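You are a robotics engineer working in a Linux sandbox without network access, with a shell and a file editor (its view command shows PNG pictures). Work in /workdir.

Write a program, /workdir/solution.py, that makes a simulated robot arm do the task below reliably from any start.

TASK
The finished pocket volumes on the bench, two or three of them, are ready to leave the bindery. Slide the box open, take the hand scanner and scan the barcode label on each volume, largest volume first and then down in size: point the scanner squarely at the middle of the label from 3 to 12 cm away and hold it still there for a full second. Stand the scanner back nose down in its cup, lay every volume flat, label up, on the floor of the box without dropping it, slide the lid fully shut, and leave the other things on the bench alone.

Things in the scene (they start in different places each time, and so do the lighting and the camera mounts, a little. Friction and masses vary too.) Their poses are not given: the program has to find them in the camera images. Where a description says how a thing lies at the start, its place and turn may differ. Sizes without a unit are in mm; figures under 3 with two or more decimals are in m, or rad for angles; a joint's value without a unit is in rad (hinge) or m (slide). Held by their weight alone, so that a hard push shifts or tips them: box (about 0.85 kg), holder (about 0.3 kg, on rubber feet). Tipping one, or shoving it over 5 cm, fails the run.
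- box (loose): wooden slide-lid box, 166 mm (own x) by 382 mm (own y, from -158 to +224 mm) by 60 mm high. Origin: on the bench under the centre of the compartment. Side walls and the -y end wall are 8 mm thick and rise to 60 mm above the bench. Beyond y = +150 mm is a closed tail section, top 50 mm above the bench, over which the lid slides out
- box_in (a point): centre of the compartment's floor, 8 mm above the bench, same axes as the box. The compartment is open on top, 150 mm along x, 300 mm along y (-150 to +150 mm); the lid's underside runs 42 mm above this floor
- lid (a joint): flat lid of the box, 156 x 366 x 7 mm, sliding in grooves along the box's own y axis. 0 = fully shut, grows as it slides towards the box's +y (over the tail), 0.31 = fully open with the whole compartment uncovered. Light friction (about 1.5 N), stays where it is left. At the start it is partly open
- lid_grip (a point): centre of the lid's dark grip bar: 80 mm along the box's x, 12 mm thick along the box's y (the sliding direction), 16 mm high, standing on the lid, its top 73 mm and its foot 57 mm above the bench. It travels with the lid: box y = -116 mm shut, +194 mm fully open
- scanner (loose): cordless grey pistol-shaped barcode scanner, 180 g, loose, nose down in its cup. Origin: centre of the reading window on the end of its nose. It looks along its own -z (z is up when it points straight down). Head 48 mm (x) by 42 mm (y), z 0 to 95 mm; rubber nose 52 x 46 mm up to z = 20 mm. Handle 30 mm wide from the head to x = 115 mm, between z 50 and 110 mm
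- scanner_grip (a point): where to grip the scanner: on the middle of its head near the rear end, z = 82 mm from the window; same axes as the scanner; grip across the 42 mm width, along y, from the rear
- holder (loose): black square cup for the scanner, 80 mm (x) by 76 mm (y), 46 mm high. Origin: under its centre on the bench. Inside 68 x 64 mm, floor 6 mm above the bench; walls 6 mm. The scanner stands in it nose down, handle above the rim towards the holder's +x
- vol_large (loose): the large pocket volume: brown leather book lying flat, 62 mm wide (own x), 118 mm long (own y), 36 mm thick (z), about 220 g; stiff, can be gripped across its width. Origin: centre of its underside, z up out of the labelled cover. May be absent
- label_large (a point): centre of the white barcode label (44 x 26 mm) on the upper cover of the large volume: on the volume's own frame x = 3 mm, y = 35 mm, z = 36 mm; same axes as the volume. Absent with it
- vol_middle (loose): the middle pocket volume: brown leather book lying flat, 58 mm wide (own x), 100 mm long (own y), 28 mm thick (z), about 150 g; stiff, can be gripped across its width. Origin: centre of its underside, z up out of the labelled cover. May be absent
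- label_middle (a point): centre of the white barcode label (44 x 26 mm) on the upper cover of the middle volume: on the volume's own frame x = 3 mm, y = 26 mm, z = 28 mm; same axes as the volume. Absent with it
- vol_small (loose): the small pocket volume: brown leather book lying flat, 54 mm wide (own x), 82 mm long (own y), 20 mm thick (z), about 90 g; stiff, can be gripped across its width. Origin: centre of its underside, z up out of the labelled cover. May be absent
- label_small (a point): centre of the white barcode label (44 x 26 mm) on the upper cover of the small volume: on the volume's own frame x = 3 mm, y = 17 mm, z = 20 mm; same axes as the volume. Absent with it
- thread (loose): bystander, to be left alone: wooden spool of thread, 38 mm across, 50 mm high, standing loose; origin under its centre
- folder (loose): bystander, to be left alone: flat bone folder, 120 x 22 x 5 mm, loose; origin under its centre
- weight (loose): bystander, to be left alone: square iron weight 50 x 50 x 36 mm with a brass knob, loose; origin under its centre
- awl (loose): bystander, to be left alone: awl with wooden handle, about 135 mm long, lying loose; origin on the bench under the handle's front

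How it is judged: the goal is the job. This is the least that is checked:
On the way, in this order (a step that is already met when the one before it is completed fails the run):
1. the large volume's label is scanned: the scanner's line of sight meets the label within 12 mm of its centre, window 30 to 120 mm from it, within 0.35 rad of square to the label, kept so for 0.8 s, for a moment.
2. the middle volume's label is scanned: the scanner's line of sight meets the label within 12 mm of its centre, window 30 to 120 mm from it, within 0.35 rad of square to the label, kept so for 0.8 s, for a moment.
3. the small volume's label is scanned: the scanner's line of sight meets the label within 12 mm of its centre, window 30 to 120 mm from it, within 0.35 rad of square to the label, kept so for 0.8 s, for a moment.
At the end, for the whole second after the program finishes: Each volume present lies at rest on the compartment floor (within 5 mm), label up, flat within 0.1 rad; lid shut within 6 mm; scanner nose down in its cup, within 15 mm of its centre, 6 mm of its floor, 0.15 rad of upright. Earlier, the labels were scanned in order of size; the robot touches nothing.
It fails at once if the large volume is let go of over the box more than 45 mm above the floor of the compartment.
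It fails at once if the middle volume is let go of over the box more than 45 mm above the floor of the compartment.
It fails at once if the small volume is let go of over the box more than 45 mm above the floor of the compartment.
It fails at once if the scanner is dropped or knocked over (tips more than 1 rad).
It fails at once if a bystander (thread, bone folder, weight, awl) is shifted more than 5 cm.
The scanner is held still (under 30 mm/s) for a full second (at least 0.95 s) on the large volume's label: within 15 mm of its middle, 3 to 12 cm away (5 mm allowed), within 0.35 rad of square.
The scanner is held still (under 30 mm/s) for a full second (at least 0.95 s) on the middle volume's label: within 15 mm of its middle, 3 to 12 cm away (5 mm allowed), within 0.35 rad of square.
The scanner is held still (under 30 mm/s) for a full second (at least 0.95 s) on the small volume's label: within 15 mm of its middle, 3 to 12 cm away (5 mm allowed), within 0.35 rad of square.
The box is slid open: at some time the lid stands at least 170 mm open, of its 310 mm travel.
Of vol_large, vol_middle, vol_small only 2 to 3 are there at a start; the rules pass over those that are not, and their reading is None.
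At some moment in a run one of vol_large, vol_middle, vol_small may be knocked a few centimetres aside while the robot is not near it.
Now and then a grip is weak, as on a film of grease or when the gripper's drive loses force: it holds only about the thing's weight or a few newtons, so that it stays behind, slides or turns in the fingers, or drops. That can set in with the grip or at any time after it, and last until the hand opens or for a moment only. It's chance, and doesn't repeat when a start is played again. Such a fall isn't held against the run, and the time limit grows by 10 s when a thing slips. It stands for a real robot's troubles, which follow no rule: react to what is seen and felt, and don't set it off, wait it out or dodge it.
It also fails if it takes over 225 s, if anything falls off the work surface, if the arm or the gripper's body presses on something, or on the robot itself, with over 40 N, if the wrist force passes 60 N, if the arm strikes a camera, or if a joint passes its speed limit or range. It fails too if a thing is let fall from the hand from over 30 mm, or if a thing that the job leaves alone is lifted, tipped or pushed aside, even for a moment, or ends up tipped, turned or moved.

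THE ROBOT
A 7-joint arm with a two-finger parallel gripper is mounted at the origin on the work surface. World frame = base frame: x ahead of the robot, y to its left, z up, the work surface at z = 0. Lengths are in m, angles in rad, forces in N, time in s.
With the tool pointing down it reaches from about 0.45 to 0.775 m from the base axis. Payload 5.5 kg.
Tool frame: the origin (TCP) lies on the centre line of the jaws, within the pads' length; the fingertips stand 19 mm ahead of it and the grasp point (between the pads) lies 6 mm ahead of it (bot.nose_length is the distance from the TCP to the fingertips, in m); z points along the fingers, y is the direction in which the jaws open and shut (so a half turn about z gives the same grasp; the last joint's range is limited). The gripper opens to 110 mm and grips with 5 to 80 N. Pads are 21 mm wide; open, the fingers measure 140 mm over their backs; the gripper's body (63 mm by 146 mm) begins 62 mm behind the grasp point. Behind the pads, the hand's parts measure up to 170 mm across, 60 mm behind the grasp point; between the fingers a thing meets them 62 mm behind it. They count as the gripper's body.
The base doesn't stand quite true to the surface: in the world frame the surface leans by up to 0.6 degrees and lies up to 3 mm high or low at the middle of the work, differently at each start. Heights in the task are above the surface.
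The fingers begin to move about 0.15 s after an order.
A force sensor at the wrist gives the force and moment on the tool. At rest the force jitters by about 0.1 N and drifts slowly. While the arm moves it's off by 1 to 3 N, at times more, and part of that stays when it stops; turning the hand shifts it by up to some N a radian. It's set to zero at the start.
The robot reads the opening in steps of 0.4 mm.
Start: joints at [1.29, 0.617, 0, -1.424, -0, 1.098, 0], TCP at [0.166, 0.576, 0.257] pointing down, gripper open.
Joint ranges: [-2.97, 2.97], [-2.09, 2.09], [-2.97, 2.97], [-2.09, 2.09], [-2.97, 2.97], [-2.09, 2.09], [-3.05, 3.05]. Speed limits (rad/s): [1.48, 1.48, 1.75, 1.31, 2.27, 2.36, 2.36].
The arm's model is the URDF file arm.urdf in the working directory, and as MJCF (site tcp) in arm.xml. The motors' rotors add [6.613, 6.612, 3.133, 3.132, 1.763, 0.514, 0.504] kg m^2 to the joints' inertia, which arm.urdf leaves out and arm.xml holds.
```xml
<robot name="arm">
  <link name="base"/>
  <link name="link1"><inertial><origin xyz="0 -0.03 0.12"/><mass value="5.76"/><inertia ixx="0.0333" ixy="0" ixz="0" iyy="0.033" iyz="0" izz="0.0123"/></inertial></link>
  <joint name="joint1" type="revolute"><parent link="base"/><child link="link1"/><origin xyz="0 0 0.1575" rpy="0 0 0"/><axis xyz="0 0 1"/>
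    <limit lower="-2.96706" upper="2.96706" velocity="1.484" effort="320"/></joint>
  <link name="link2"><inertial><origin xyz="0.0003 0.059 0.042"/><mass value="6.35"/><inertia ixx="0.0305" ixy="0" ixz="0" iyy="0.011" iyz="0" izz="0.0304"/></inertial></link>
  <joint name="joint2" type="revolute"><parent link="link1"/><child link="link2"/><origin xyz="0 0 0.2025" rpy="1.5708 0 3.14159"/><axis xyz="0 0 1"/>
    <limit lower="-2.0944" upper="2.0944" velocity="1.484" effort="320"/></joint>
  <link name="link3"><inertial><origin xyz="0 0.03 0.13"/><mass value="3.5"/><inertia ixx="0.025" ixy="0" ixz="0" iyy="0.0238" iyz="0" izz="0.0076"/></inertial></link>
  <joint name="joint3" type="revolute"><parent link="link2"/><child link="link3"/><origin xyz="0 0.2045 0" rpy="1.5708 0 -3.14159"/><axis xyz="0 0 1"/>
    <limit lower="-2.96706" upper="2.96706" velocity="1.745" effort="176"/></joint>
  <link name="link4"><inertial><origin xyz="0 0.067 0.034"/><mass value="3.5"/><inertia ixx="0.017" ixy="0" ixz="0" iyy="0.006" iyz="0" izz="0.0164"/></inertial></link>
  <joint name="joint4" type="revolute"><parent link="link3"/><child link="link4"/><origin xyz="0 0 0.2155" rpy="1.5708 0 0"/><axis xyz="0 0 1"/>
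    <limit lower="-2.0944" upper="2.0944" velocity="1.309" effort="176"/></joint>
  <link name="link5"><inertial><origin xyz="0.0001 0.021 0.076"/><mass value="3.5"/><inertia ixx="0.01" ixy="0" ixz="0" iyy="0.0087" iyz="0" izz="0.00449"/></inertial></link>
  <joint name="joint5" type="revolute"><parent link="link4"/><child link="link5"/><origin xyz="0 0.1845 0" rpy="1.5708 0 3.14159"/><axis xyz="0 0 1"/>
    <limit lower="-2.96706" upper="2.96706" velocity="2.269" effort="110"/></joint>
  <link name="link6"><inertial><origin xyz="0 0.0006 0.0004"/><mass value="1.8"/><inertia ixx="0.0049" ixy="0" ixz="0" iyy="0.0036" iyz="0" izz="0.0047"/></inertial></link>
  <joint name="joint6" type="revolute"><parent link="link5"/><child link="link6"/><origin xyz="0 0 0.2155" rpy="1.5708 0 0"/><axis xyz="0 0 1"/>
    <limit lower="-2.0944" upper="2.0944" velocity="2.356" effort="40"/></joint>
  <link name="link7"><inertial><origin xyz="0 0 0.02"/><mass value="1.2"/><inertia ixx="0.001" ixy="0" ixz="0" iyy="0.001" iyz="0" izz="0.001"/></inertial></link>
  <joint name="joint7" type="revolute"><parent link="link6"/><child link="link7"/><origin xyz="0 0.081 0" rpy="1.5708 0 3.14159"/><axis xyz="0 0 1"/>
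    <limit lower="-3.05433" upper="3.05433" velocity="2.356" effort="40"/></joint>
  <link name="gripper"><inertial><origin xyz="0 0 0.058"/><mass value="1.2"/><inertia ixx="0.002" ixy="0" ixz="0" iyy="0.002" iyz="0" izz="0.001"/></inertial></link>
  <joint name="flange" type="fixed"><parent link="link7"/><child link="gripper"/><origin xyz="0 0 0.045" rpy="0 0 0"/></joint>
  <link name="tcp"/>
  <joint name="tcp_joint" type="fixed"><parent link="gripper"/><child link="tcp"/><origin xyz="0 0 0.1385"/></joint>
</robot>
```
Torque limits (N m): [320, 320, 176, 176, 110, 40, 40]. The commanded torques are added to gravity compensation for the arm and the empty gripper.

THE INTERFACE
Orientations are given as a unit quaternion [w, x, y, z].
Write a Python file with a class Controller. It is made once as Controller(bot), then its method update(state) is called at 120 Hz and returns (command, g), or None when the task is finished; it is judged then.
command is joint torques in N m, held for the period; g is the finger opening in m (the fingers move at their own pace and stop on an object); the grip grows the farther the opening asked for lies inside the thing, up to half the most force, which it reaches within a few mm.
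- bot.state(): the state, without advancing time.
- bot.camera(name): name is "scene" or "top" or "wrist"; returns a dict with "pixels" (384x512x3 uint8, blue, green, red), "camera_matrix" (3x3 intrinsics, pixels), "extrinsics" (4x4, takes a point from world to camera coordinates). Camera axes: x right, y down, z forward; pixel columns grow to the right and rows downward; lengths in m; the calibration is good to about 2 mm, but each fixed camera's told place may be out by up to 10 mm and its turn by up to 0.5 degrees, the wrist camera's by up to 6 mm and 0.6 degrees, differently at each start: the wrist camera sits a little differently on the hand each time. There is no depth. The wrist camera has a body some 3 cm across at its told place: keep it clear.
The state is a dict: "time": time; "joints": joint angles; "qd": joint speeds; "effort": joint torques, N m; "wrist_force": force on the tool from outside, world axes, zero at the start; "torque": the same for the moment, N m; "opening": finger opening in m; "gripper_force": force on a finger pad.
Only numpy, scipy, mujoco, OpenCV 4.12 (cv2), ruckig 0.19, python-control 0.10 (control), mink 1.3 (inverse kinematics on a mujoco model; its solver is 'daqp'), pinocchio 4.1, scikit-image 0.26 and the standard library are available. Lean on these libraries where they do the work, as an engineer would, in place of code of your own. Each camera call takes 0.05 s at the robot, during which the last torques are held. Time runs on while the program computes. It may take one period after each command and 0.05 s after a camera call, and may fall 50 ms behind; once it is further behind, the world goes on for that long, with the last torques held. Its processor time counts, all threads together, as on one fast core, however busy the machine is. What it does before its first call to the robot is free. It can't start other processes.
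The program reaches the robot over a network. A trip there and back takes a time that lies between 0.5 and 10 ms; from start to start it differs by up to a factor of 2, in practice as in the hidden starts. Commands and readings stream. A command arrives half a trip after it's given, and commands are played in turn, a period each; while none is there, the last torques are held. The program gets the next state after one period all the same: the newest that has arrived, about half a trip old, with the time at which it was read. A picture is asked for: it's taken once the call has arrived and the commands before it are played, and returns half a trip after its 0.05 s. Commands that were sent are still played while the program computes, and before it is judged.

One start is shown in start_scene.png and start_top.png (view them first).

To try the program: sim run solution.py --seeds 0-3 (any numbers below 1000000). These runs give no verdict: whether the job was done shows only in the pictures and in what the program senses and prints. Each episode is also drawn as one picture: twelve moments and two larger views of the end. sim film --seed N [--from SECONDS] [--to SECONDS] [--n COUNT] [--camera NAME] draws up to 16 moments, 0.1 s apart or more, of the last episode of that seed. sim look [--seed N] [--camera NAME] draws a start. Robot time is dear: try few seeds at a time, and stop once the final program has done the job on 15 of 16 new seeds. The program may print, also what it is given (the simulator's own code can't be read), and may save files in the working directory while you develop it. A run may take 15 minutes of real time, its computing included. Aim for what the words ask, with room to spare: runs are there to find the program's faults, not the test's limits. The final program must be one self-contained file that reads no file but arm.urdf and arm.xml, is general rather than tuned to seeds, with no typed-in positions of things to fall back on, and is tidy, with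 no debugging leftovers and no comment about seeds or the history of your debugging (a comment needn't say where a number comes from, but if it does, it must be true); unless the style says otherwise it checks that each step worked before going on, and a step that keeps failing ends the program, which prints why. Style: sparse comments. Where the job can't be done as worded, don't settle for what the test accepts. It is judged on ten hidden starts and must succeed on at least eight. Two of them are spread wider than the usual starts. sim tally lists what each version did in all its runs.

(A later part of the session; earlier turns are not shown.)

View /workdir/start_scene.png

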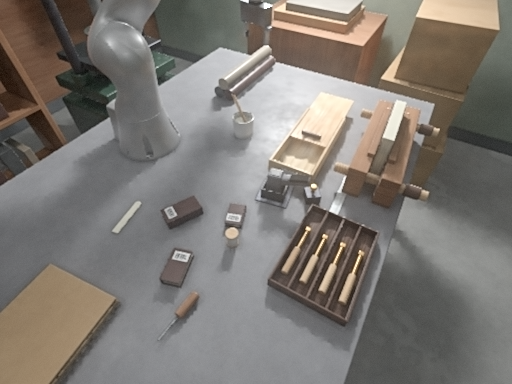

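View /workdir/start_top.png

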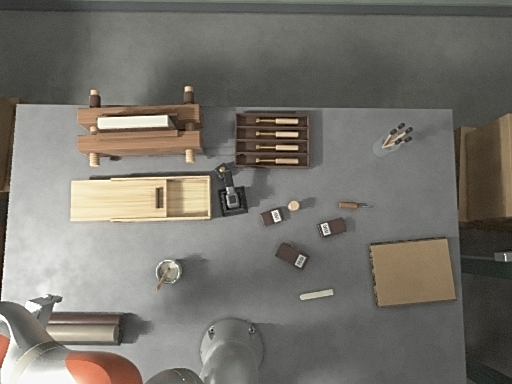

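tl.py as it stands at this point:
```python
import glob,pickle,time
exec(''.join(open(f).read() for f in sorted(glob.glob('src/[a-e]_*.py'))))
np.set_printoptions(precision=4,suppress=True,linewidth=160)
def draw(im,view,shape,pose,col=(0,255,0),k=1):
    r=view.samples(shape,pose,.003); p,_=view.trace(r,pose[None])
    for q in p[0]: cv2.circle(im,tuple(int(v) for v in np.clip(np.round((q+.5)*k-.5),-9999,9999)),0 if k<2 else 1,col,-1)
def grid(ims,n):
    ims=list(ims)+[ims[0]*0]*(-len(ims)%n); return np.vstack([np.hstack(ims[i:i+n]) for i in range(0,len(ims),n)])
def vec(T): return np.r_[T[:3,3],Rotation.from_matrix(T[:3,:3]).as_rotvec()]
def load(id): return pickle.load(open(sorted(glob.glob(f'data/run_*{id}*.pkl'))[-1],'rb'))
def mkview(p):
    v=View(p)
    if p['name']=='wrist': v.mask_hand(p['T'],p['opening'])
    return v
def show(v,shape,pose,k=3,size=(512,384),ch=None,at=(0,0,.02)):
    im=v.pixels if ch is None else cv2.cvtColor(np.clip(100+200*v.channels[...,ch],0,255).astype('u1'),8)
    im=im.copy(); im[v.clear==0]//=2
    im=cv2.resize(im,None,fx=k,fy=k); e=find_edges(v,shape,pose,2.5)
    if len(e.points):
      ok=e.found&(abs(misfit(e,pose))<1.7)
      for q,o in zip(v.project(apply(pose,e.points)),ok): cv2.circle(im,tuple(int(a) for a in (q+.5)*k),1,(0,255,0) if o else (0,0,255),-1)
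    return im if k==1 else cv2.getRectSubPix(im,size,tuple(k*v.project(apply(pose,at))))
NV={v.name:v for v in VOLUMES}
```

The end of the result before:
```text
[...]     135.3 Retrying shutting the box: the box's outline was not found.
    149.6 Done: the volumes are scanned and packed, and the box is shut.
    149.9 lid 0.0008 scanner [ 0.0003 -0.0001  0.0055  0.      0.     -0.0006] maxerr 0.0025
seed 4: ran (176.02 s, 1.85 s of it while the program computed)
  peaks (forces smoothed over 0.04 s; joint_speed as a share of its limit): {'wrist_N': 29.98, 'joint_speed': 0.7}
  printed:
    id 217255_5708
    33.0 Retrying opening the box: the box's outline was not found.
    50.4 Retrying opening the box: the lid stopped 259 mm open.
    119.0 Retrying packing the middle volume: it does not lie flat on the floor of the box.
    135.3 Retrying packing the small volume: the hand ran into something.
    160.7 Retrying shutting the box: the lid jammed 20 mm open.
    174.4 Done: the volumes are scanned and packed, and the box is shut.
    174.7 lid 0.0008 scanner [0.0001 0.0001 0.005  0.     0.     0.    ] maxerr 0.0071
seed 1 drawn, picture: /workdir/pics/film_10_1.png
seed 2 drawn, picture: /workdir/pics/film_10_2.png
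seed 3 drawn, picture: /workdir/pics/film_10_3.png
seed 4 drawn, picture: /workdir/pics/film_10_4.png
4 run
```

```bash
cd /workdir; cat > pl.py <<'EOF'
import sys
from tl import *
import matplotlib; matplotlib.use('Agg'); import matplotlib.pyplot as plt
A=[a.split(':') for a in sys.argv[1:]]
fig,ax=plt.subplots(5,len(A),figsize=(18,12),squeeze=False)
for k,(id,a,b) in enumerate(A):
    L=load(id)[0]; L=L[(L[:,0]>float(a))&(L[:,0]<float(b))]
    for x,y in zip(ax[:,k],[L[:,1:4]-L[0,1:4]*[1,1,0],L[:,4:7],L[:,7:10],L[:,[10,12]]*1e3,L[:,11]]): x.plot(L[:,0],y); x.grid()
    ax[0,k].set_title(id)
plt.tight_layout(); plt.savefig('p.png',dpi=85)
EOF
python pl.py 217255_7475:92:101 217255_7475:109:125 7125:22:38 7215:76:83 5708:24:33; for i in 7125 5708; do echo; grep -v -e snap -e plan_carry data/run_217255_$i.txt | sed 's/array//g;s/  */ /g'; done; grep -v snap data/run_217255_7475.txt | awk '$1>100'| sed 's/array//g;s/  */ /g'
```

View /workdir/p.png

View /workdir/pics/film_10_4.png

```text

3.9 identify ('large volume', ([ 0.5464, -0.3482, -0.0033, 0.0002, 0.0008, 1.4181]), 1.0) cpu 0.03
6.0 identify ('large volume', ([ 0.5487, -0.3541, -0.0055, 0.0003, -0.0005, 1.4191]), 0.97) cpu 0.02
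8.2 identify ('large volume', ([ 0.5454, -0.3487, -0.003 , 0.0008, -0.0006, 1.4125]), 0.88) cpu 0.02
10.3 identify ('large volume', ([ 0.552 , -0.3448, -0.0053, 0.0001, -0.0016, 1.416 ]), 1.0) cpu 0.03
10.4 calibrate (([-0.0002, -0.0047, -0.002 , 0.0013, -0.0024, -0.0057]), ([ 0.5516, -0.3499, -0.003 , 0.0056, -0.0029, 1.4223]), 1.0) cpu 0.03
12.5 identify ('large volume', ([ 0.5515, -0.3507, -0.003 , -0.0029, 0.0045, 1.4237]), 1.0) cpu 0.03
15.1 identify ('middle volume', ([ 0.4936, -0.2317, -0.0035, 0.0003, -0.0002, -0.9949]), 0.98) cpu 0.03
17.6 identify ('small volume', ([ 0.3847, -0.182 , -0.0029, -0.0011, -0.0001, -2.5039]), 0.96) cpu 0.02
22.0 search (2, ([ 0.5038, 0.1242, -0.0003, 0. , 0. , -0.0964]), 1.0) cpu 0.09
22.2 search (1, ([ 0.5148, 0.2377, -0.0003, 0. , 0. , -0.0964]), 1.0) cpu 0.01
32.0 search (2, ([ 0.5039, 0.1243, -0.0002, 0. , 0. , -0.097 ]), 1.0) cpu 0.09
32.2 search (1, ([ 0.5309, 0.4013, -0.0002, 0. , 0. , -0.097 ]), 0.98) cpu 0.01
32.2 Retrying opening the box: the lid jammed 278 mm open.
35.0 search (2, ([ 0.504 , 0.1242, 0. , 0. , 0. , -0.0982]), 1.0) cpu 0.10
35.2 search (1, ([ 0.5312, 0.401 , 0. , 0. , 0. , -0.0982]), 0.98) cpu 0.01
44.4 search (2, ([ 0.504 , 0.1242, -0.0001, 0. , 0. , -0.0981]), 1.0) cpu 0.09
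44.5 search (1, ([ 0.5336, 0.4255, -0.0001, 0. , 0. , -0.0981]), 0.96) cpu 0.01
47.5 search (3, ([ 0.6428, -0.0739, -0.0012, 0. , 0. , -0.1551]), 1.0) cpu 0.05
47.5 search (5, ([ 0.643 , -0.0736, 0.004 , 0.0023, 0.0016, -0.1662]), 0.89) cpu 0.06
54.0 fit_in_hand (([ 0.0002, 0.0001, -0.0006, -0.0008, 0.0039, 0.0013]), 0.97) cpu 0.01
54.0 identify ('large volume', ([ 0.5515, -0.3499, -0.0032, 0.0023, -0.0009, 1.4184]), 0.92) cpu 0.03
57.7 fit_in_hand (([ 0.0001, 0.0002, -0.0007, -0.0008, 0.0039, 0.001 ]), 0.97) cpu 0.01
57.8 identify ('large volume', ([ 0.5513, -0.3499, -0.0031, 0.002 , -0.0007, 1.4179]), 0.9) cpu 0.02
59.1 fit_in_hand (([-0.0003, 0.0002, -0.0011, 0.001 , -0.0053, -0.0028]), 0.93) cpu 0.01
59.2 identify ('middle volume', ([ 0.4937, -0.2315, -0.0034, 0.0004, -0.0009, -0.981 ]), 0.87) cpu 0.02
63.1 fit_in_hand (([-0.0003, 0.0003, -0.0011, 0.001 , -0.0052, -0.0034]), 0.94) cpu 0.01
63.2 identify ('middle volume', ([ 0.4936, -0.2314, -0.0035, 0.0001, -0.0006, -0.9787]), 0.87) cpu 0.03
64.7 fit_in_hand (([ 0. , 0.0003, -0.001 , -0.0033, 0.001 , 0.0029]), 0.96) cpu 0.01
64.7 identify ('small volume', ([ 0.3568, -0.1475, -0.0026, 0.0001, -0.0002, -2.502 ]), 0.98) cpu 0.03
69.0 fit_in_hand (([-0.0002, 0.0004, -0.0012, -0.0031, -0.0022, 0.0008]), 0.96) cpu 0.02
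69.1 identify ('small volume', ([ 0.3567, -0.1475, -0.0027, -0.0003, 0.0006, -2.5019]), 0.98) cpu 0.03
71.1 fit_in_hand (([ 0.0002, -0. , -0.0003, -0.0006, 0.0045, 0.0015]), 0.91) cpu 0.01
73.6 release [ 0.6428 -0.0739 0.0036 0. 0. -0.1551] [-1.2807 0.1105 2.5141]
76.9 search (3, ([ 0.6427, -0.0739, -0.0012, 0. , 0. , -0.1578]), 1.0) cpu 0.07
77.0 search (5, ([ 0.6437, -0.0738, 0.0039, 0.0037, -0.0064, -0.1552]), 0.91) cpu 0.06
77.2 plan_grip ('large volume', 0.01, ([ 0. , 0. , 0.027 , -2.2214, 2.2214, 0. ]), 0.078) cpu 0.03
78.5 identify ('large volume', ([ 0.5515, -0.3501, -0.0031, -0.0002, -0.0018, 1.4232]), 1.0) cpu 0.02
79.9 plan_grip ('large volume', 0.0, ([ 0. , 0. , 0.027 , -2.2214, 2.2214, 0. ]), 0.078) cpu 0.03
84.9 plan_place (0.22, ([ 0. , 0.0875, 0.008 , -0. , 0. , -1.5708])) cpu 0.01
89.2 fit_in_hand (([ 0.0011, 0.0002, 0.0001, 0.0003, -0.0011, 0. ]), 0.91) cpu 0.01
91.5 release [ 0.5125 0.2113 0.009 -0. 0. -1.6689] [-2.1294 -0.8358 5.8972]
93.9 identify ('large volume', ([ 0.512 , 0.2105, 0.0086, -0.0013, -0.0003, -1.6663]), 1.0) cpu 0.03
95.2 plan_grip ('middle volume', 0.0, ([ 0. , 0. , 0.027 , -2.2214, 2.2214, 0. ]), 0.07400000000000001) cpu 0.03
96.8 identify ('middle volume', ([ 0.4937, -0.2314, -0.003 , 0.0009, -0.0004, -0.9933]), 0.97) cpu 0.02
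98.3 plan_grip ('middle volume', 0.0, ([ 0. , 0. , 0.027 , -2.2214, 2.2214, 0. ]), 0.07400000000000001) cpu 0.03
102.1 plan_place (0.13, ([-0. , -0.004 , 0.008 , -0. , 0. , -1.5708])) cpu 0.01
104.9 fit_in_hand (([ 0.001 , 0.0001, -0.0005, 0.0001, -0.0017, 0.0022]), 0.96) cpu 0.01
107.2 release [ 0.5036 0.1202 0.0077 -0. 0. -1.6689] [-1.9272 -0.0134 7.3911]
109.5 identify ('middle volume', ([ 0.503 , 0.1197, 0.008 , -0.0006, -0.0003, -1.6661]), 0.99) cpu 0.03
110.9 plan_grip ('small volume', 1.0, ([ 0. , 0. , 0.027 , 2.1162, -2.1162, 0.2123]), 0.07) cpu 0.03
112.2 identify ('small volume', ([ 0.357 , -0.1478, -0.0025, -0.0011, 0.0013, -2.5051]), 0.96) cpu 0.02
113.7 plan_grip ('small volume', 1.0, ([ 0. , 0. , 0.027 , 2.1162, -2.1162, 0.2123]), 0.07) cpu 0.03
117.3 plan_place (0.02, ([-0. , -0.0915, 0.008 , 0. , -0. , -1.5708])) cpu 0.00
119.7 fit_in_hand (([-0. , 0.0002, -0.0006, 0. , -0.0002, 0.0002]), 0.98) cpu 0.01
122.1 release [ 0.495 0.0331 0.0071 0. 0. -1.6689] [ 0.0066 -0.0087 -0.0497]
124.9 identify ('small volume', ([ 0.4954, 0.033 , 0.0077, -0.0002, -0.0003, -1.6689]), 1.0) cpu 0.03
128.7 search (2, ([ 0.5039, 0.1243, -0.0002, 0. , 0. , -0.0971]), 1.0) cpu 0.08
128.8 search (1, ([ 0.5333, 0.4256, -0.0002, 0. , 0. , -0.0971]), 0.98) cpu 0.02
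140.2 search (2, ([ 0.5064, 0.1283, -0.0033, 0. , 0. , -0.1208]), 0.68) cpu 0.10
140.4 search (1, ([ 0.5055, 0.1214, -0.0033, 0. , 0. , -0.1208]), 0.94) cpu 0.02
142.6 Retrying shutting the box: the box's outline was not found.
146.3 search (2, ([ 0.4815, -0.1079, -0.0018, 0. , 0. , -0.0969]), 0.97) cpu 0.08
146.5 search (1, ([ 0.5039, 0.1231, -0.0018, 0. , 0. , -0.0969]), 0.85) cpu 0.02
157.5 search (2, ([ 0.4827, -0.1023, -0.0062, 0. , 0. , -0.1213]), 0.64) cpu 0.09
157.7 search (1, ([ 0.4815, -0.1124, -0.0062, 0. , 0. , -0.1213]), 0.89) cpu 0.01
160.0 Retrying shutting the box: the box's outline was not found.
163.5 search (2, ([ 0.4661, -0.2669, -0.0029, 0. , 0. , -0.0954]), 0.95) cpu 0.08
163.7 search (1, ([ 0.4811, -0.1104, -0.0029, 0. , 0. , -0.0954]), 0.99) cpu 0.02
174.2 search (2, ([ 0.4652, -0.2768, -0.003 , 0. , 0. , -0.0946]), 0.67) cpu 0.09
174.4 search (1, ([ 0.466 , -0.2692, -0.003 , 0. , 0. , -0.0946]), 1.0) cpu 0.02
176.5 Retrying shutting the box: the box's outline was not found.
179.9 search (2, ([ 0.4594, -0.3373, -0.0033, 0. , 0. , -0.0945]), 0.96) cpu 0.09
180.1 search (1, ([ 0.4658, -0.2693, -0.0033, 0. , 0. , -0.0945]), 1.0) cpu 0.01
189.2 search (2, ([ 0.4592, -0.339 , -0.0036, 0. , 0. , -0.0937]), 0.91) cpu 0.09
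189.4 search (1, ([ 0.4591, -0.3398, -0.0036, 0. , 0. , -0.0937]), 1.0) cpu 0.01
189.4 Done: the volumes are scanned and packed, and the box is shut.
189.7 lid -0.0008 scanner [0.001 0.0003 0.0051 0. 0. 0.0026] maxerr 0.0035
189.7 large volume [ 0.0012 0.5521 0.0127 -0. -0. -1.5731]
189.7 middle volume [ 0.0008 0.4609 0.0118 -0. -0. -1.574 ]
189.7 small volume [ 0.0012 0.3737 0.0112 -0. -0. -1.5758]

3.9 identify ('middle volume', ([ 0.6019, -0.3009, -0.0038, 0.001 , -0.0005, 3.0623]), 0.99) cpu 0.03
6.1 identify ('middle volume', ([ 0.6014, -0.3007, -0.0028, -0.0007, 0.0032, 3.0634]), 0.99) cpu 0.03
8.1 identify ('middle volume', ([ 0.6002, -0.2995, -0.0031, 0.0006, -0.0007, 3.0663]), 0.98) cpu 0.03
10.3 identify ('middle volume', ([ 0.602 , -0.3039, -0.0031, 0.001 , 0.0002, 3.0693]), 0.98) cpu 0.03
10.3 calibrate (([ 0.0009, 0.0023, -0.0047, 0.0042, 0.0002, 0.0051]), ([ 0.6021, -0.3024, 0.0023, 0.0086, 0.003 , 3.0605]), 1.0) cpu 0.03
12.4 identify ('middle volume', ([ 0.6014, -0.3026, 0.0003, 0.0027, -0.0004, 3.0616]), 0.99) cpu 0.03
14.9 identify ('small volume', ([ 0.4283, -0.3604, 0.0017, -0.0007, 0.0003, 2.8851]), 0.99) cpu 0.02
19.9 search (2, ([ 0.5607, 0.2673, 0.0022, 0. , 0. , -0.1013]), 1.0) cpu 0.10
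20.2 search (1, ([ 0.5724, 0.3823, 0.0022, 0. , 0. , -0.1013]), 1.0) cpu 0.01
30.6 search (2, ([ 0.565 , 0.3099, 0.0016, 0. , 0. , -0.1016]), 0.6) cpu 0.10
30.8 search (1, ([ 0.5914, 0.5686, 0.0016, 0. , 0. , -0.1016]), 0.98) cpu 0.02
33.0 Retrying opening the box: the box's outline was not found.
36.2 search (2, ([ 0.5742, 0.3983, 0.0014, 0. , 0. , -0.1012]), 1.0) cpu 0.08
36.5 search (1, ([ 0.5915, 0.5691, 0.0014, 0. , 0. , -0.1012]), 0.96) cpu 0.02
50.1 search (2, ([ 0.5808, 0.4433, 0.0009, 0. , 0. , -0.093 ]), 1.0) cpu 0.08
50.3 search (1, ([ 0.6049, 0.7012, 0.0009, 0. , 0. , -0.093 ]), 0.98) cpu 0.01
50.4 Retrying opening the box: the lid stopped 259 mm open.
55.8 search (2, ([ 0.5806, 0.4438, 0.0015, 0. , 0. , -0.0921]), 1.0) cpu 0.08
55.9 search (1, ([ 0.6044, 0.7014, 0.0015, 0. , 0. , -0.0921]), 0.92) cpu 0.01
66.7 search (2, ([ 0.582 , 0.4461, 0.0012, 0. , 0. , -0.092 ]), 1.0) cpu 0.10
66.9 search (1, ([ 0.6095, 0.7454, 0.0012, 0. , 0. , -0.092 ]), 0.98) cpu 0.02
72.0 search (3, ([ 0.5376, -0.0179, 0.0033, 0. , 0. , 0.2582]), 0.99) cpu 0.08
72.1 search (5, ([ 0.5374, -0.0154, 0.0087, -0.0004, -0. , 0.2535]), 0.93) cpu 0.06
79.5 fit_in_hand (([-0.0001, 0. , -0.0002, 0.0025, -0.0067, -0.0024]), 0.95) cpu 0.01
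79.6 identify ('middle volume', ([ 0.6016, -0.3022, 0.0021, 0.0006, -0.0016, 3.0579]), 0.96) cpu 0.03
83.7 fit_in_hand (([-0. , -0. , -0.0003, 0.0025, -0.0069, -0.0027]), 0.95) cpu 0.01
83.7 identify ('middle volume', ([ 0.6016, -0.3023, 0.0022, 0.0003, -0.0013, 3.0581]), 0.97) cpu 0.02
85.6 fit_in_hand (([-0.0002, 0.0001, -0.0003, 0.0018, -0.0096, -0.0029]), 0.94) cpu 0.01
85.7 identify ('small volume', ([ 0.428 , -0.3603, 0.0032, 0.0012, 0.0013, 2.8804]), 0.98) cpu 0.02
90.1 fit_in_hand (([-0.0001, 0. , -0.0003, 0.0016, -0.0096, -0.0025]), 0.95) cpu 0.01
90.2 identify ('small volume', ([ 0.428 , -0.3603, 0.0029, 0.0011, 0.0012, 2.8799]), 0.99) cpu 0.02
92.5 fit_in_hand (([-0.0001, 0.0001, -0.0005, 0.0016, -0.0069, -0.001 ]), 0.85) cpu 0.16
95.2 release [ 0.5376 -0.0179 0.0082 0. 0. 0.2582] [-0.9679 0.4405 5.0453]
98.6 search (3, ([ 0.5376, -0.0179, 0.0033, 0. , 0. , 0.2585]), 0.98) cpu 0.07
98.7 search (5, ([ 0.5377, -0.0178, 0.0083, 0.0021, 0.0003, 0.2586]), 0.9) cpu 0.06
98.9 plan_grip ('middle volume', 0.0, ([ 0. , 0. , 0.027 , -2.2214, 2.2214, 0. ]), 0.07400000000000001) cpu 0.03
100.2 identify ('middle volume', ([ 0.6012, -0.3029, 0.0007, 0.0036, 0.0003, 3.0637]), 1.0) cpu 0.03
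101.7 plan_grip ('middle volume', 0.19, ([ 0. , 0. , 0.027 , -2.2214, 2.2214, 0. ]), 0.07400000000000001) cpu 0.03
105.8 plan_place (0.04, ([-0. , 0.0583, 0.008 , -0. , 0. , -1.5708])) cpu 0.00
112.2 fit_in_hand (([ 0.001 , -0.0006, 0. , -0.0005, 0.0003, -0.0022]), 0.92) cpu 0.01
115.2 release [ 0.5873 0.5042 0.0104 -0. -0. -1.6628] [-0.579 0.1716 1.9458]
117.8 identify ('middle volume', ([ 0.5875, 0.5041, 0.0096, -0.0004, 0. , -1.6571]), 0.94) cpu 0.02
119.0 Retrying packing the middle volume: it does not lie flat on the floor of the box.
120.4 identify ('middle volume', ([ 0.5877, 0.5044, 0.0095, -0.0024, -0.0006, -1.6679]), 1.0) cpu 0.02
122.4 plan_grip ('small volume', 0.0, ([ 0. , 0. , 0.027 , -2.2214, 2.2214, 0. ]), 0.07) cpu 0.03
126.4 identify ('small volume', ([ 0.4279, -0.3606, 0.002 , 0.0006, 0. , 2.8792]), 0.99) cpu 0.02
127.8 plan_grip ('small volume', 0.0, ([ 0. , 0. , 0.027 , -2.2214, 2.2214, 0. ]), 0.07) cpu 0.03
131.9 plan_place (0.04, ([-0. , -0.0603, 0.008 , -0. , 0. , -1.5708])) cpu 0.01
135.3 Retrying packing the small volume: the hand ran into something.
135.9 plan_place (0.01, ([-0. , -0.0603, 0.008 , -0. , 0. , -1.5708])) cpu 0.00
138.2 fit_in_hand (([-0.0004, -0.0015, 0.0004, 0.0005, 0.0014, 0.0064]), 0.73) cpu 0.11
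140.7 release [ 0.5764 0.3861 0.0102 -0. 0. -1.6628] [-0.4107 0.075 4.0338]
143.7 identify ('small volume', ([ 0.5793, 0.3851, 0.0097, -0.0013, -0.0001, -1.7554]), 0.99) cpu 0.03
149.3 search (2, ([ 0.582 , 0.4458, 0.0013, 0. , 0. , -0.0924]), 1.0) cpu 0.09
149.4 search (1, ([ 0.6098, 0.7451, 0.0013, 0. , 0. , -0.0924]), 1.0) cpu 0.02
160.5 search (2, ([ 0.5815, 0.4457, 0.0016, 0. , 0. , -0.0947]), 1.0) cpu 0.09
160.7 search (1, ([ 0.5834, 0.4653, 0.0016, 0. , 0. , -0.0947]), 1.0) cpu 0.02
160.7 Retrying shutting the box: the lid jammed 20 mm open.
163.6 search (2, ([ 0.5817, 0.4454, 0.0011, 0. , 0. , -0.0943]), 1.0) cpu 0.09
163.8 search (1, ([ 0.5835, 0.465 , 0.0011, 0. , 0. , -0.0943]), 0.99) cpu 0.01
174.2 search (2, ([ 0.5813, 0.4424, 0.0012, 0. , 0. , -0.0945]), 1.0) cpu 0.10
174.3 search (1, ([ 0.5814, 0.4432, 0.0012, 0. , 0. , -0.0945]), 0.99) cpu 0.01
174.4 Done: the volumes are scanned and packed, and the box is shut.
174.7 lid 0.0008 scanner [0.0001 0.0001 0.005 0. 0. 0. ] maxerr 0.0071
174.7 middle volume [ 0.0004 0.0619 0.009 -0. -0. -1.5753]
174.7 small volume [ 0.0032 -0.0572 0.0091 -0. -0. -1.671 ]
100.6 release [ 0.5624 0.2891 0.0096 -0. 0. -1.4615] [-1.153 0.064 2.8169]
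102.9 identify ('small volume', ([ 0.5634, 0.2886, 0.0065, -0.0008, -0.0009, -1.4552]), 0.92) cpu 0.02
104.3 plan_grip ('middle volume', 2.85, ([-0. , -0.041 , 0.027 , -2.2214, 2.2214, 0. ]), 0.07400000000000001) cpu 0.07
105.8 identify ('middle volume', ([ 0.5274, -0.0851, 0.0001, -0.0008, 0.0009, -1.3079]), 0.99) cpu 0.02
107.2 plan_grip ('middle volume', 3.16, ([-0. , -0.041 , 0.027 , -2.2214, 2.2214, 0. ]), 0.07400000000000001) cpu 0.08
110.8 WEAK 22.5 0.05776 [ 0.4875 -0.0955 0.0267]
110.8 plan_place (0.07, ([-0. , -0.0895, 0.008 , -0. , 0. , -1.5708])) cpu 0.00
110.9 plan_carry [ 0.149 -0.06 ] cpu 0.03
111.3 release [ 0.5271 -0.085 0.0367 0. 0. -1.3113] [ 0.0067 -0.0795 1.5093]
112.5 Retrying packing the middle volume: it slipped out of the hand.
113.6 identify ('middle volume', ([ 0.5275, -0.0857, -0.0015, -0.0018, -0.0017, -1.306 ]), 0.95) cpu 0.02
115.0 plan_grip ('middle volume', 3.12, ([-0. , -0.041 , 0.027 , -2.2214, 2.2214, 0. ]), 0.07400000000000001) cpu 0.08
118.6 plan_place (0.07, ([-0. , -0.0895, 0.008 , -0. , 0. , -1.5708])) cpu 0.00
118.7 plan_carry [ 0.149 -0.06 ] cpu 0.03
121.5 fit_in_hand (([-0.0006, -0.0003, -0.001 , 0.0001, -0.0032, -0.0047]), 0.98) cpu 0.01
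124.6 release [ 0.572 0.2021 0.0069 -0. 0. -1.4615] [-1.6795 -0.3941 5.1621]
127.3 identify ('middle volume', ([ 0.5728, 0.2015, 0.0051, -0.0015, -0.0019, -1.4505]), 0.97) cpu 0.02
128.7 Retrying packing the middle volume: it does not lie flat on the floor of the box.
130.6 identify ('middle volume', ([ 0.5723, 0.2024, 0.0071, -0.0001, 0.0002, -1.4512]), 0.98) cpu 0.03
134.7 search (2, ([0.5622, 0.291 , 0.0001, 0. , 0. , 0.1093]), 0.99) cpu 0.08
134.8 search (1, ([0.5291, 0.5917, 0.0001, 0. , 0. , 0.1093]), 1.0) cpu 0.01
146.2 search (2, ([0.5639, 0.2906, 0.0036, 0. , 0. , 0.1106]), 0.98) cpu 0.10
146.4 search (1, ([0.5641, 0.2893, 0.0036, 0. , 0. , 0.1106]), 0.91) cpu 0.02
146.5 Done: the volumes are scanned and packed, and the box is shut.
146.8 lid -0.0013 scanner [ 0. -0.0001 0.0047 0. 0. -0.0021] maxerr 0.0013
146.8 small volume [-0.0014 -0.0018 0.0037 0. 0. -1.566 ]
146.8 large volume [-0.0014 0.0881 0.0034 0. 0. -1.569 ]
146.8 middle volume [-0.0015 -0.0881 0.0028 0. 0. -1.5584]
```

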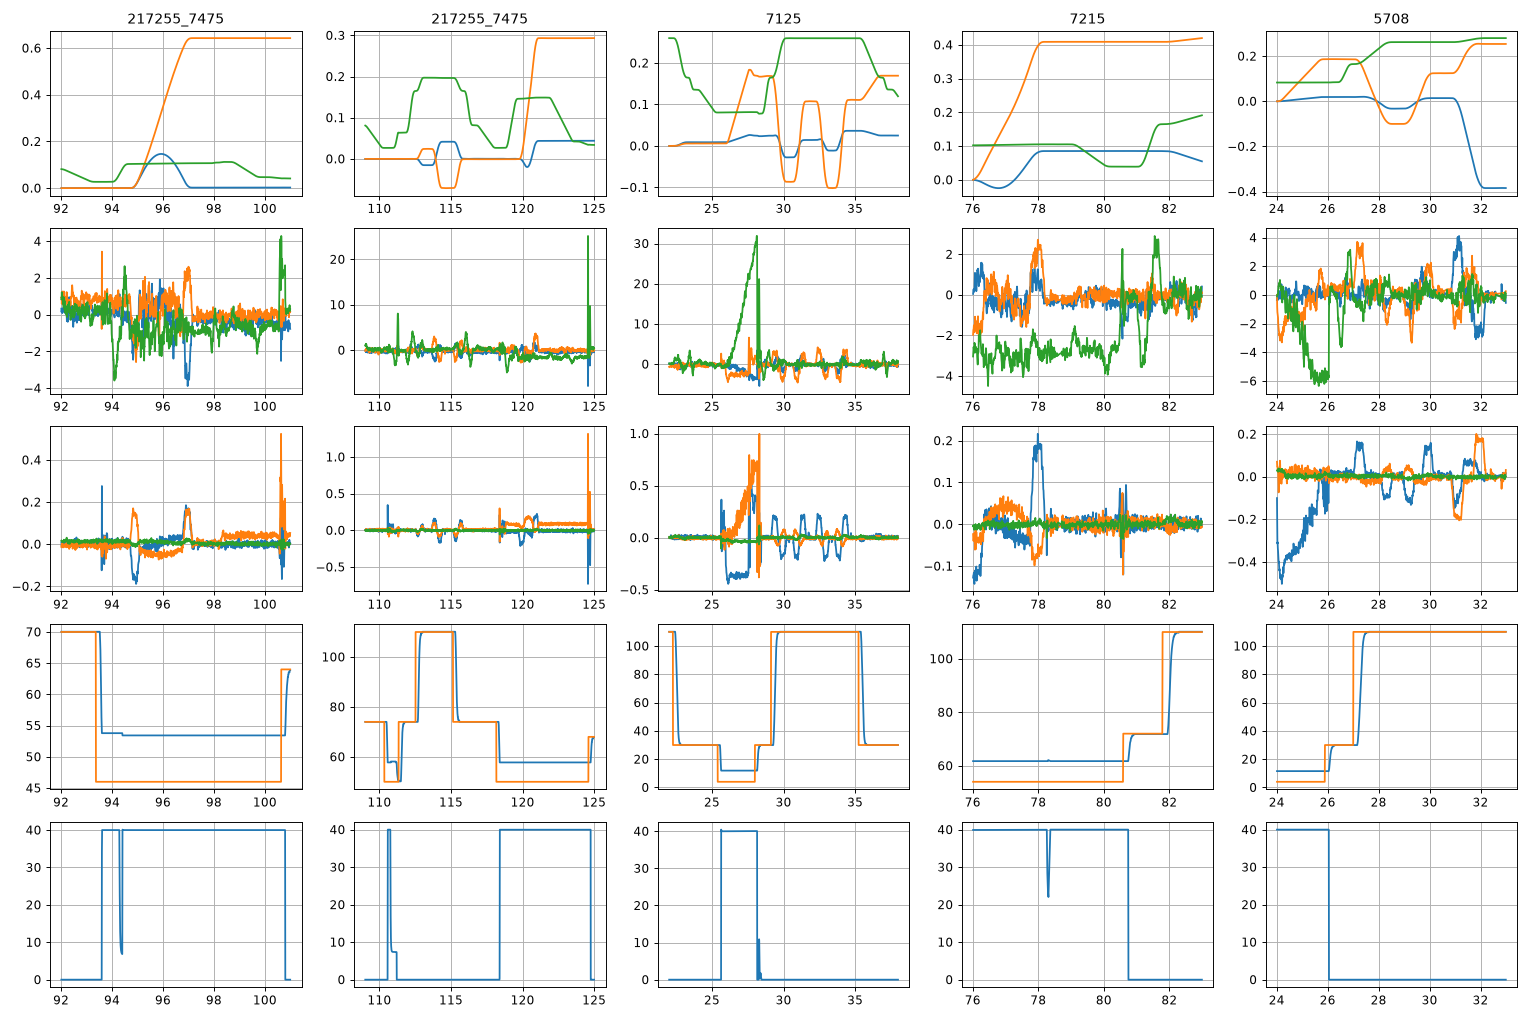

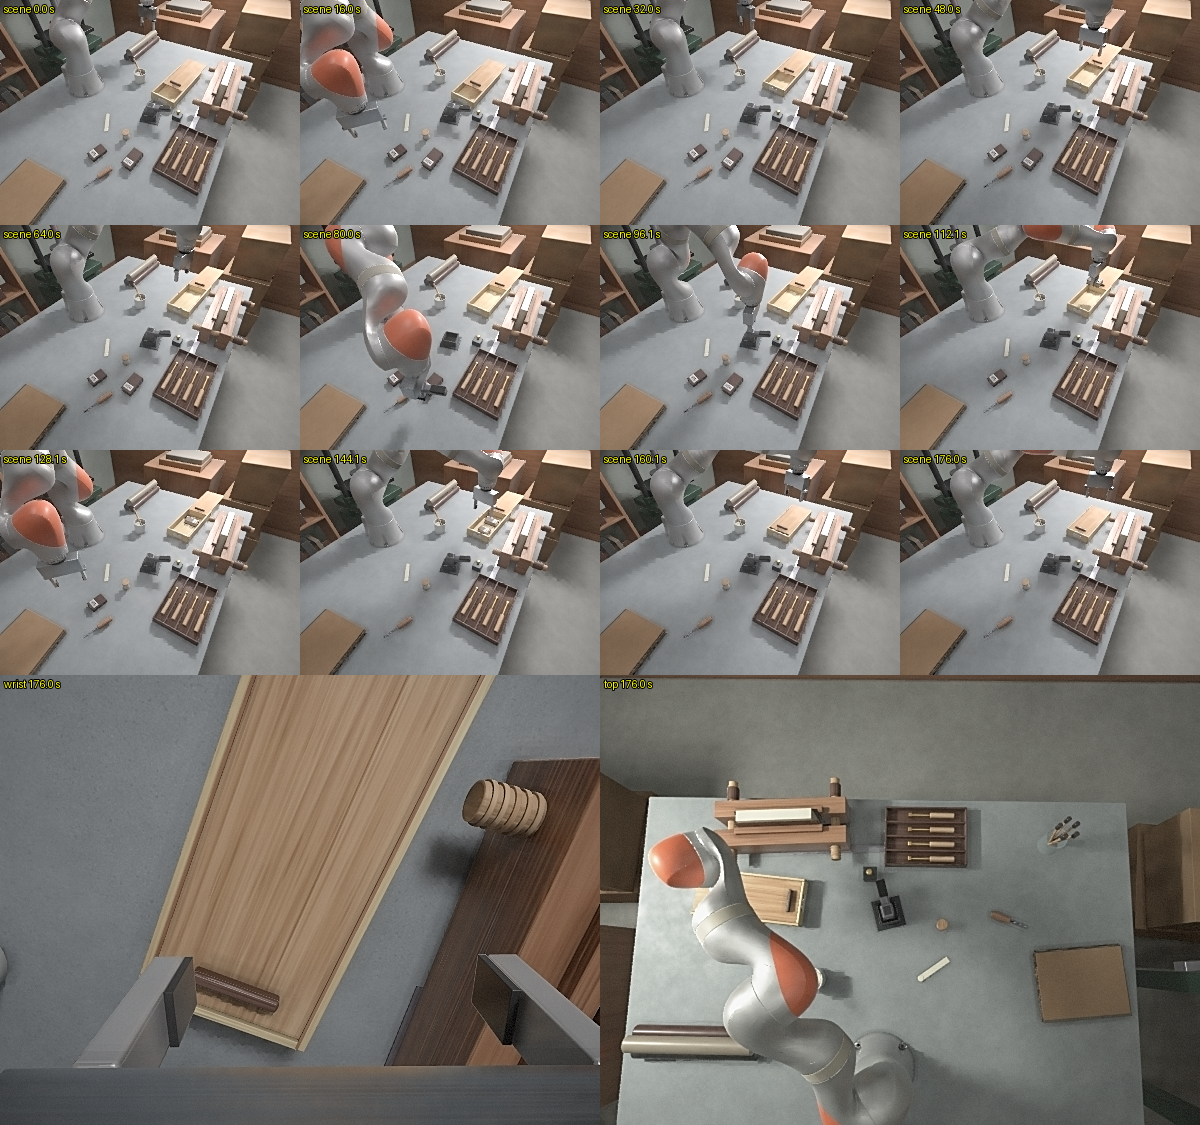

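```bash
cd /workdir; grep plan_carry data/run_217255_5708.txt | tail -3; grep -E "fit_in|release" data/run_217255_7475.txt data/run_217255_7215.txt -h | awk '$1>76 && $1<101'; cat > t8.py <<'EOF'
from tl import *
L,P,C=load('5708'); m=(L[:,0]>132)&(L[:,0]<135.5); print(L[m][np.linalg.norm(L[m,4:7],axis=1).argmax()])
ims=[]
for id in ['217255_7475','7125','7215','5708']:
    L,P,C=load(id); v=mkview(P[0]); im=cv2.resize(v.pixels,None,fx=2,fy=2)
    for q in v.project(C): cv2.circle(im,tuple(int(a) for a in q*2),0,(0,0,255),-1)
    draw(im,v,WEIGHT,P[-1]['weight'],k=2); ims.append(im[150:650,100:900])
    for a,b in zip(P,P[1:]):
        for n,p in b['vols'].items():
            if n in a['vols'] and a['held'] is None and b['held'] is None and not np.allclose(p,a['vols'][n]):
                V=[mkview(a),mkview(b)]; f=refine(V,NV[n].shape,p,(0.005, 0.005, 0.008, 0.03, 0.03, 0.05),(7,4,2.5,2)); g=refine(V,NV[n].shape,level(p),(0.005, 0.005, 0.008, 0.004, 0.004, 0.05),(4,2.5,2))
                print(id,'%.0f'%b['t'],n,'tilt %.3f z %.1f q %.2f | z %.1f q %.2f'%(tilt_of(f.pose),1e3*(f.pose[2,3]-b['box'][2,3]),f.quality,1e3*(g.pose[2,3]-b['box'][2,3]),g.quality))
cv2.imwrite('z.png',grid(ims,2))
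EOF
python t8.py
```

View /workdir/z.png

```text
105.8    plan_carry [ 0.1598 -0.15  ] cpu 0.04
132.0    plan_carry [0.1103 0.1   ] cpu 0.05
135.9    plan_carry [ 0.1103 -0.06  ] cpu 0.03
78.3    fit_in_hand (array([ 0.0003, -0.0001, -0.0002,  0.0005,  0.021 ,  0.0016]), 0.92) cpu 0.01
81.3 release [ 0.5527  0.378   0.0068 -0.      0.     -1.4615] [-1.259  -0.6904  2.2143]
97.6    fit_in_hand (array([ 0.0004,  0.0001,  0.0048, -0.0003,  0.0198,  0.0002]), 1.0) cpu 0.01
100.6 release [ 0.5624  0.2891  0.0096 -0.      0.     -1.4615] [-1.153   0.064   2.8169]
78.6    fit_in_hand (array([ 0.0008, -0.0002,  0.0005,  0.0001,  0.0018,  0.0035]), 0.83) cpu 0.11
80.6 release [0.5631 0.2777 0.0118 0.     0.     1.5894] [-1.5191 -0.5054  0.7128]
97.1    fit_in_hand (array([-0.0001, -0.0005, -0.0002, -0.0007,  0.0115, -0.0028]), 0.92) cpu 0.01
99.3 release [ 0.5648  0.1862  0.0077 -0.      0.     -1.5522] [-1.0717 -0.4694  2.6209]
[134.8083   0.7209   0.1358   0.1091 -18.1795 -30.7309   2.0913  -6.6037   3.669   -1.8424   0.0549  41.6866   0.046    0.0021]
217255_7475 70 large volume tilt 0.020 z 0.8 q 0.97 | z 0.6 q 0.96
217255_7475 85 large volume tilt 0.015 z 6.8 q 0.91 | z 7.0 q 0.90
217255_7475 88 large volume tilt 0.020 z 5.3 q 0.99 | z 5.2 q 0.99
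217255_7475 89 small volume tilt 0.043 z -0.3 q 0.99 | z -0.2 q 1.00
217255_7475 104 small volume tilt 0.024 z 7.1 q 0.96 | z 6.9 q 0.95
217255_7475 106 small volume tilt 0.029 z 4.6 q 1.00 | z 3.8 q 0.98
217255_7475 107 middle volume tilt 0.017 z -0.5 q 0.98 | z -0.4 q 0.98
217255_7475 114 middle volume tilt 0.014 z -0.4 q 0.95 | z -0.5 q 0.94
217255_7475 115 middle volume tilt 0.025 z -0.5 q 0.97 | z -0.6 q 0.96
217255_7475 129 middle volume tilt 0.073 z 6.4 q 0.95 | z 6.6 q 0.88
217255_7475 131 middle volume tilt 0.064 z 4.4 q 0.99 | z 5.2 q 0.98
217255_7475 132 middle volume tilt 0.022 z 6.2 q 1.00 | z 6.4 q 0.99
217255_7475 133 middle volume tilt 0.020 z 5.7 q 1.00 | z 5.9 q 1.00
7125 80 large volume tilt 0.036 z -2.7 q 0.89 | z -2.8 q 0.94
7125 95 large volume tilt 0.010 z 9.2 q 0.99 | z 9.3 q 0.99
7125 97 large volume tilt 0.006 z 8.7 q 0.99 | z 8.6 q 0.99
7125 98 middle volume tilt 0.010 z -2.3 q 0.98 | z -2.3 q 0.98
7125 111 middle volume tilt 0.006 z 8.4 q 0.99 | z 8.3 q 0.99
7125 112 middle volume tilt 0.007 z 7.8 q 0.98 | z 7.7 q 0.98
7125 113 small volume tilt 0.011 z -1.7 q 0.96 | z -1.5 q 0.96
7125 126 small volume tilt 0.008 z 7.7 q 1.00 | z 7.8 q 1.00
7125 127 small volume tilt 0.011 z 7.4 q 1.00 | z 7.6 q 1.00
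7215 70 large volume tilt 0.018 z -1.1 q 0.98 | z -1.0 q 0.98
7215 86 large volume tilt 0.013 z 9.6 q 0.98 | z 9.6 q 0.98
7215 88 large volume tilt 0.015 z 9.2 q 0.98 | z 9.3 q 0.99
7215 89 middle volume tilt 0.052 z -1.3 q 1.00 | z -0.7 q 1.00
7215 103 middle volume tilt 0.017 z 9.1 q 0.99 | z 8.9 q 0.99
7215 104 middle volume tilt 0.015 z 9.3 q 0.98 | z 9.3 q 0.99
7215 106 small volume tilt 0.010 z -1.1 q 0.98 | z -1.2 q 0.97
7215 119 small volume tilt 0.012 z 9.2 q 0.98 | z 9.1 q 0.98
7215 120 small volume tilt 0.009 z 8.7 q 1.00 | z 8.5 q 1.00
5708 101 middle volume tilt 0.064 z 1.5 q 1.00 | z 1.7 q 0.96
5708 119 middle volume tilt 0.056 z 9.3 q 0.97 | z 9.1 q 0.94
5708 120 middle volume tilt 0.046 z 9.3 q 0.94 | z 9.3 q 0.96
5708 122 middle volume tilt 0.032 z 9.0 q 0.95 | z 9.0 q 0.97
5708 126 middle volume tilt 0.011 z 8.7 q 0.96 | z 8.7 q 0.94
5708 128 small volume tilt 0.034 z 2.9 q 0.99 | z 2.8 q 0.98
5708 145 small volume tilt 0.028 z 9.1 q 1.00 | z 9.1 q 0.99
5708 147 small volume tilt 0.015 z 8.7 q 0.99 | z 8.6 q 0.97
```

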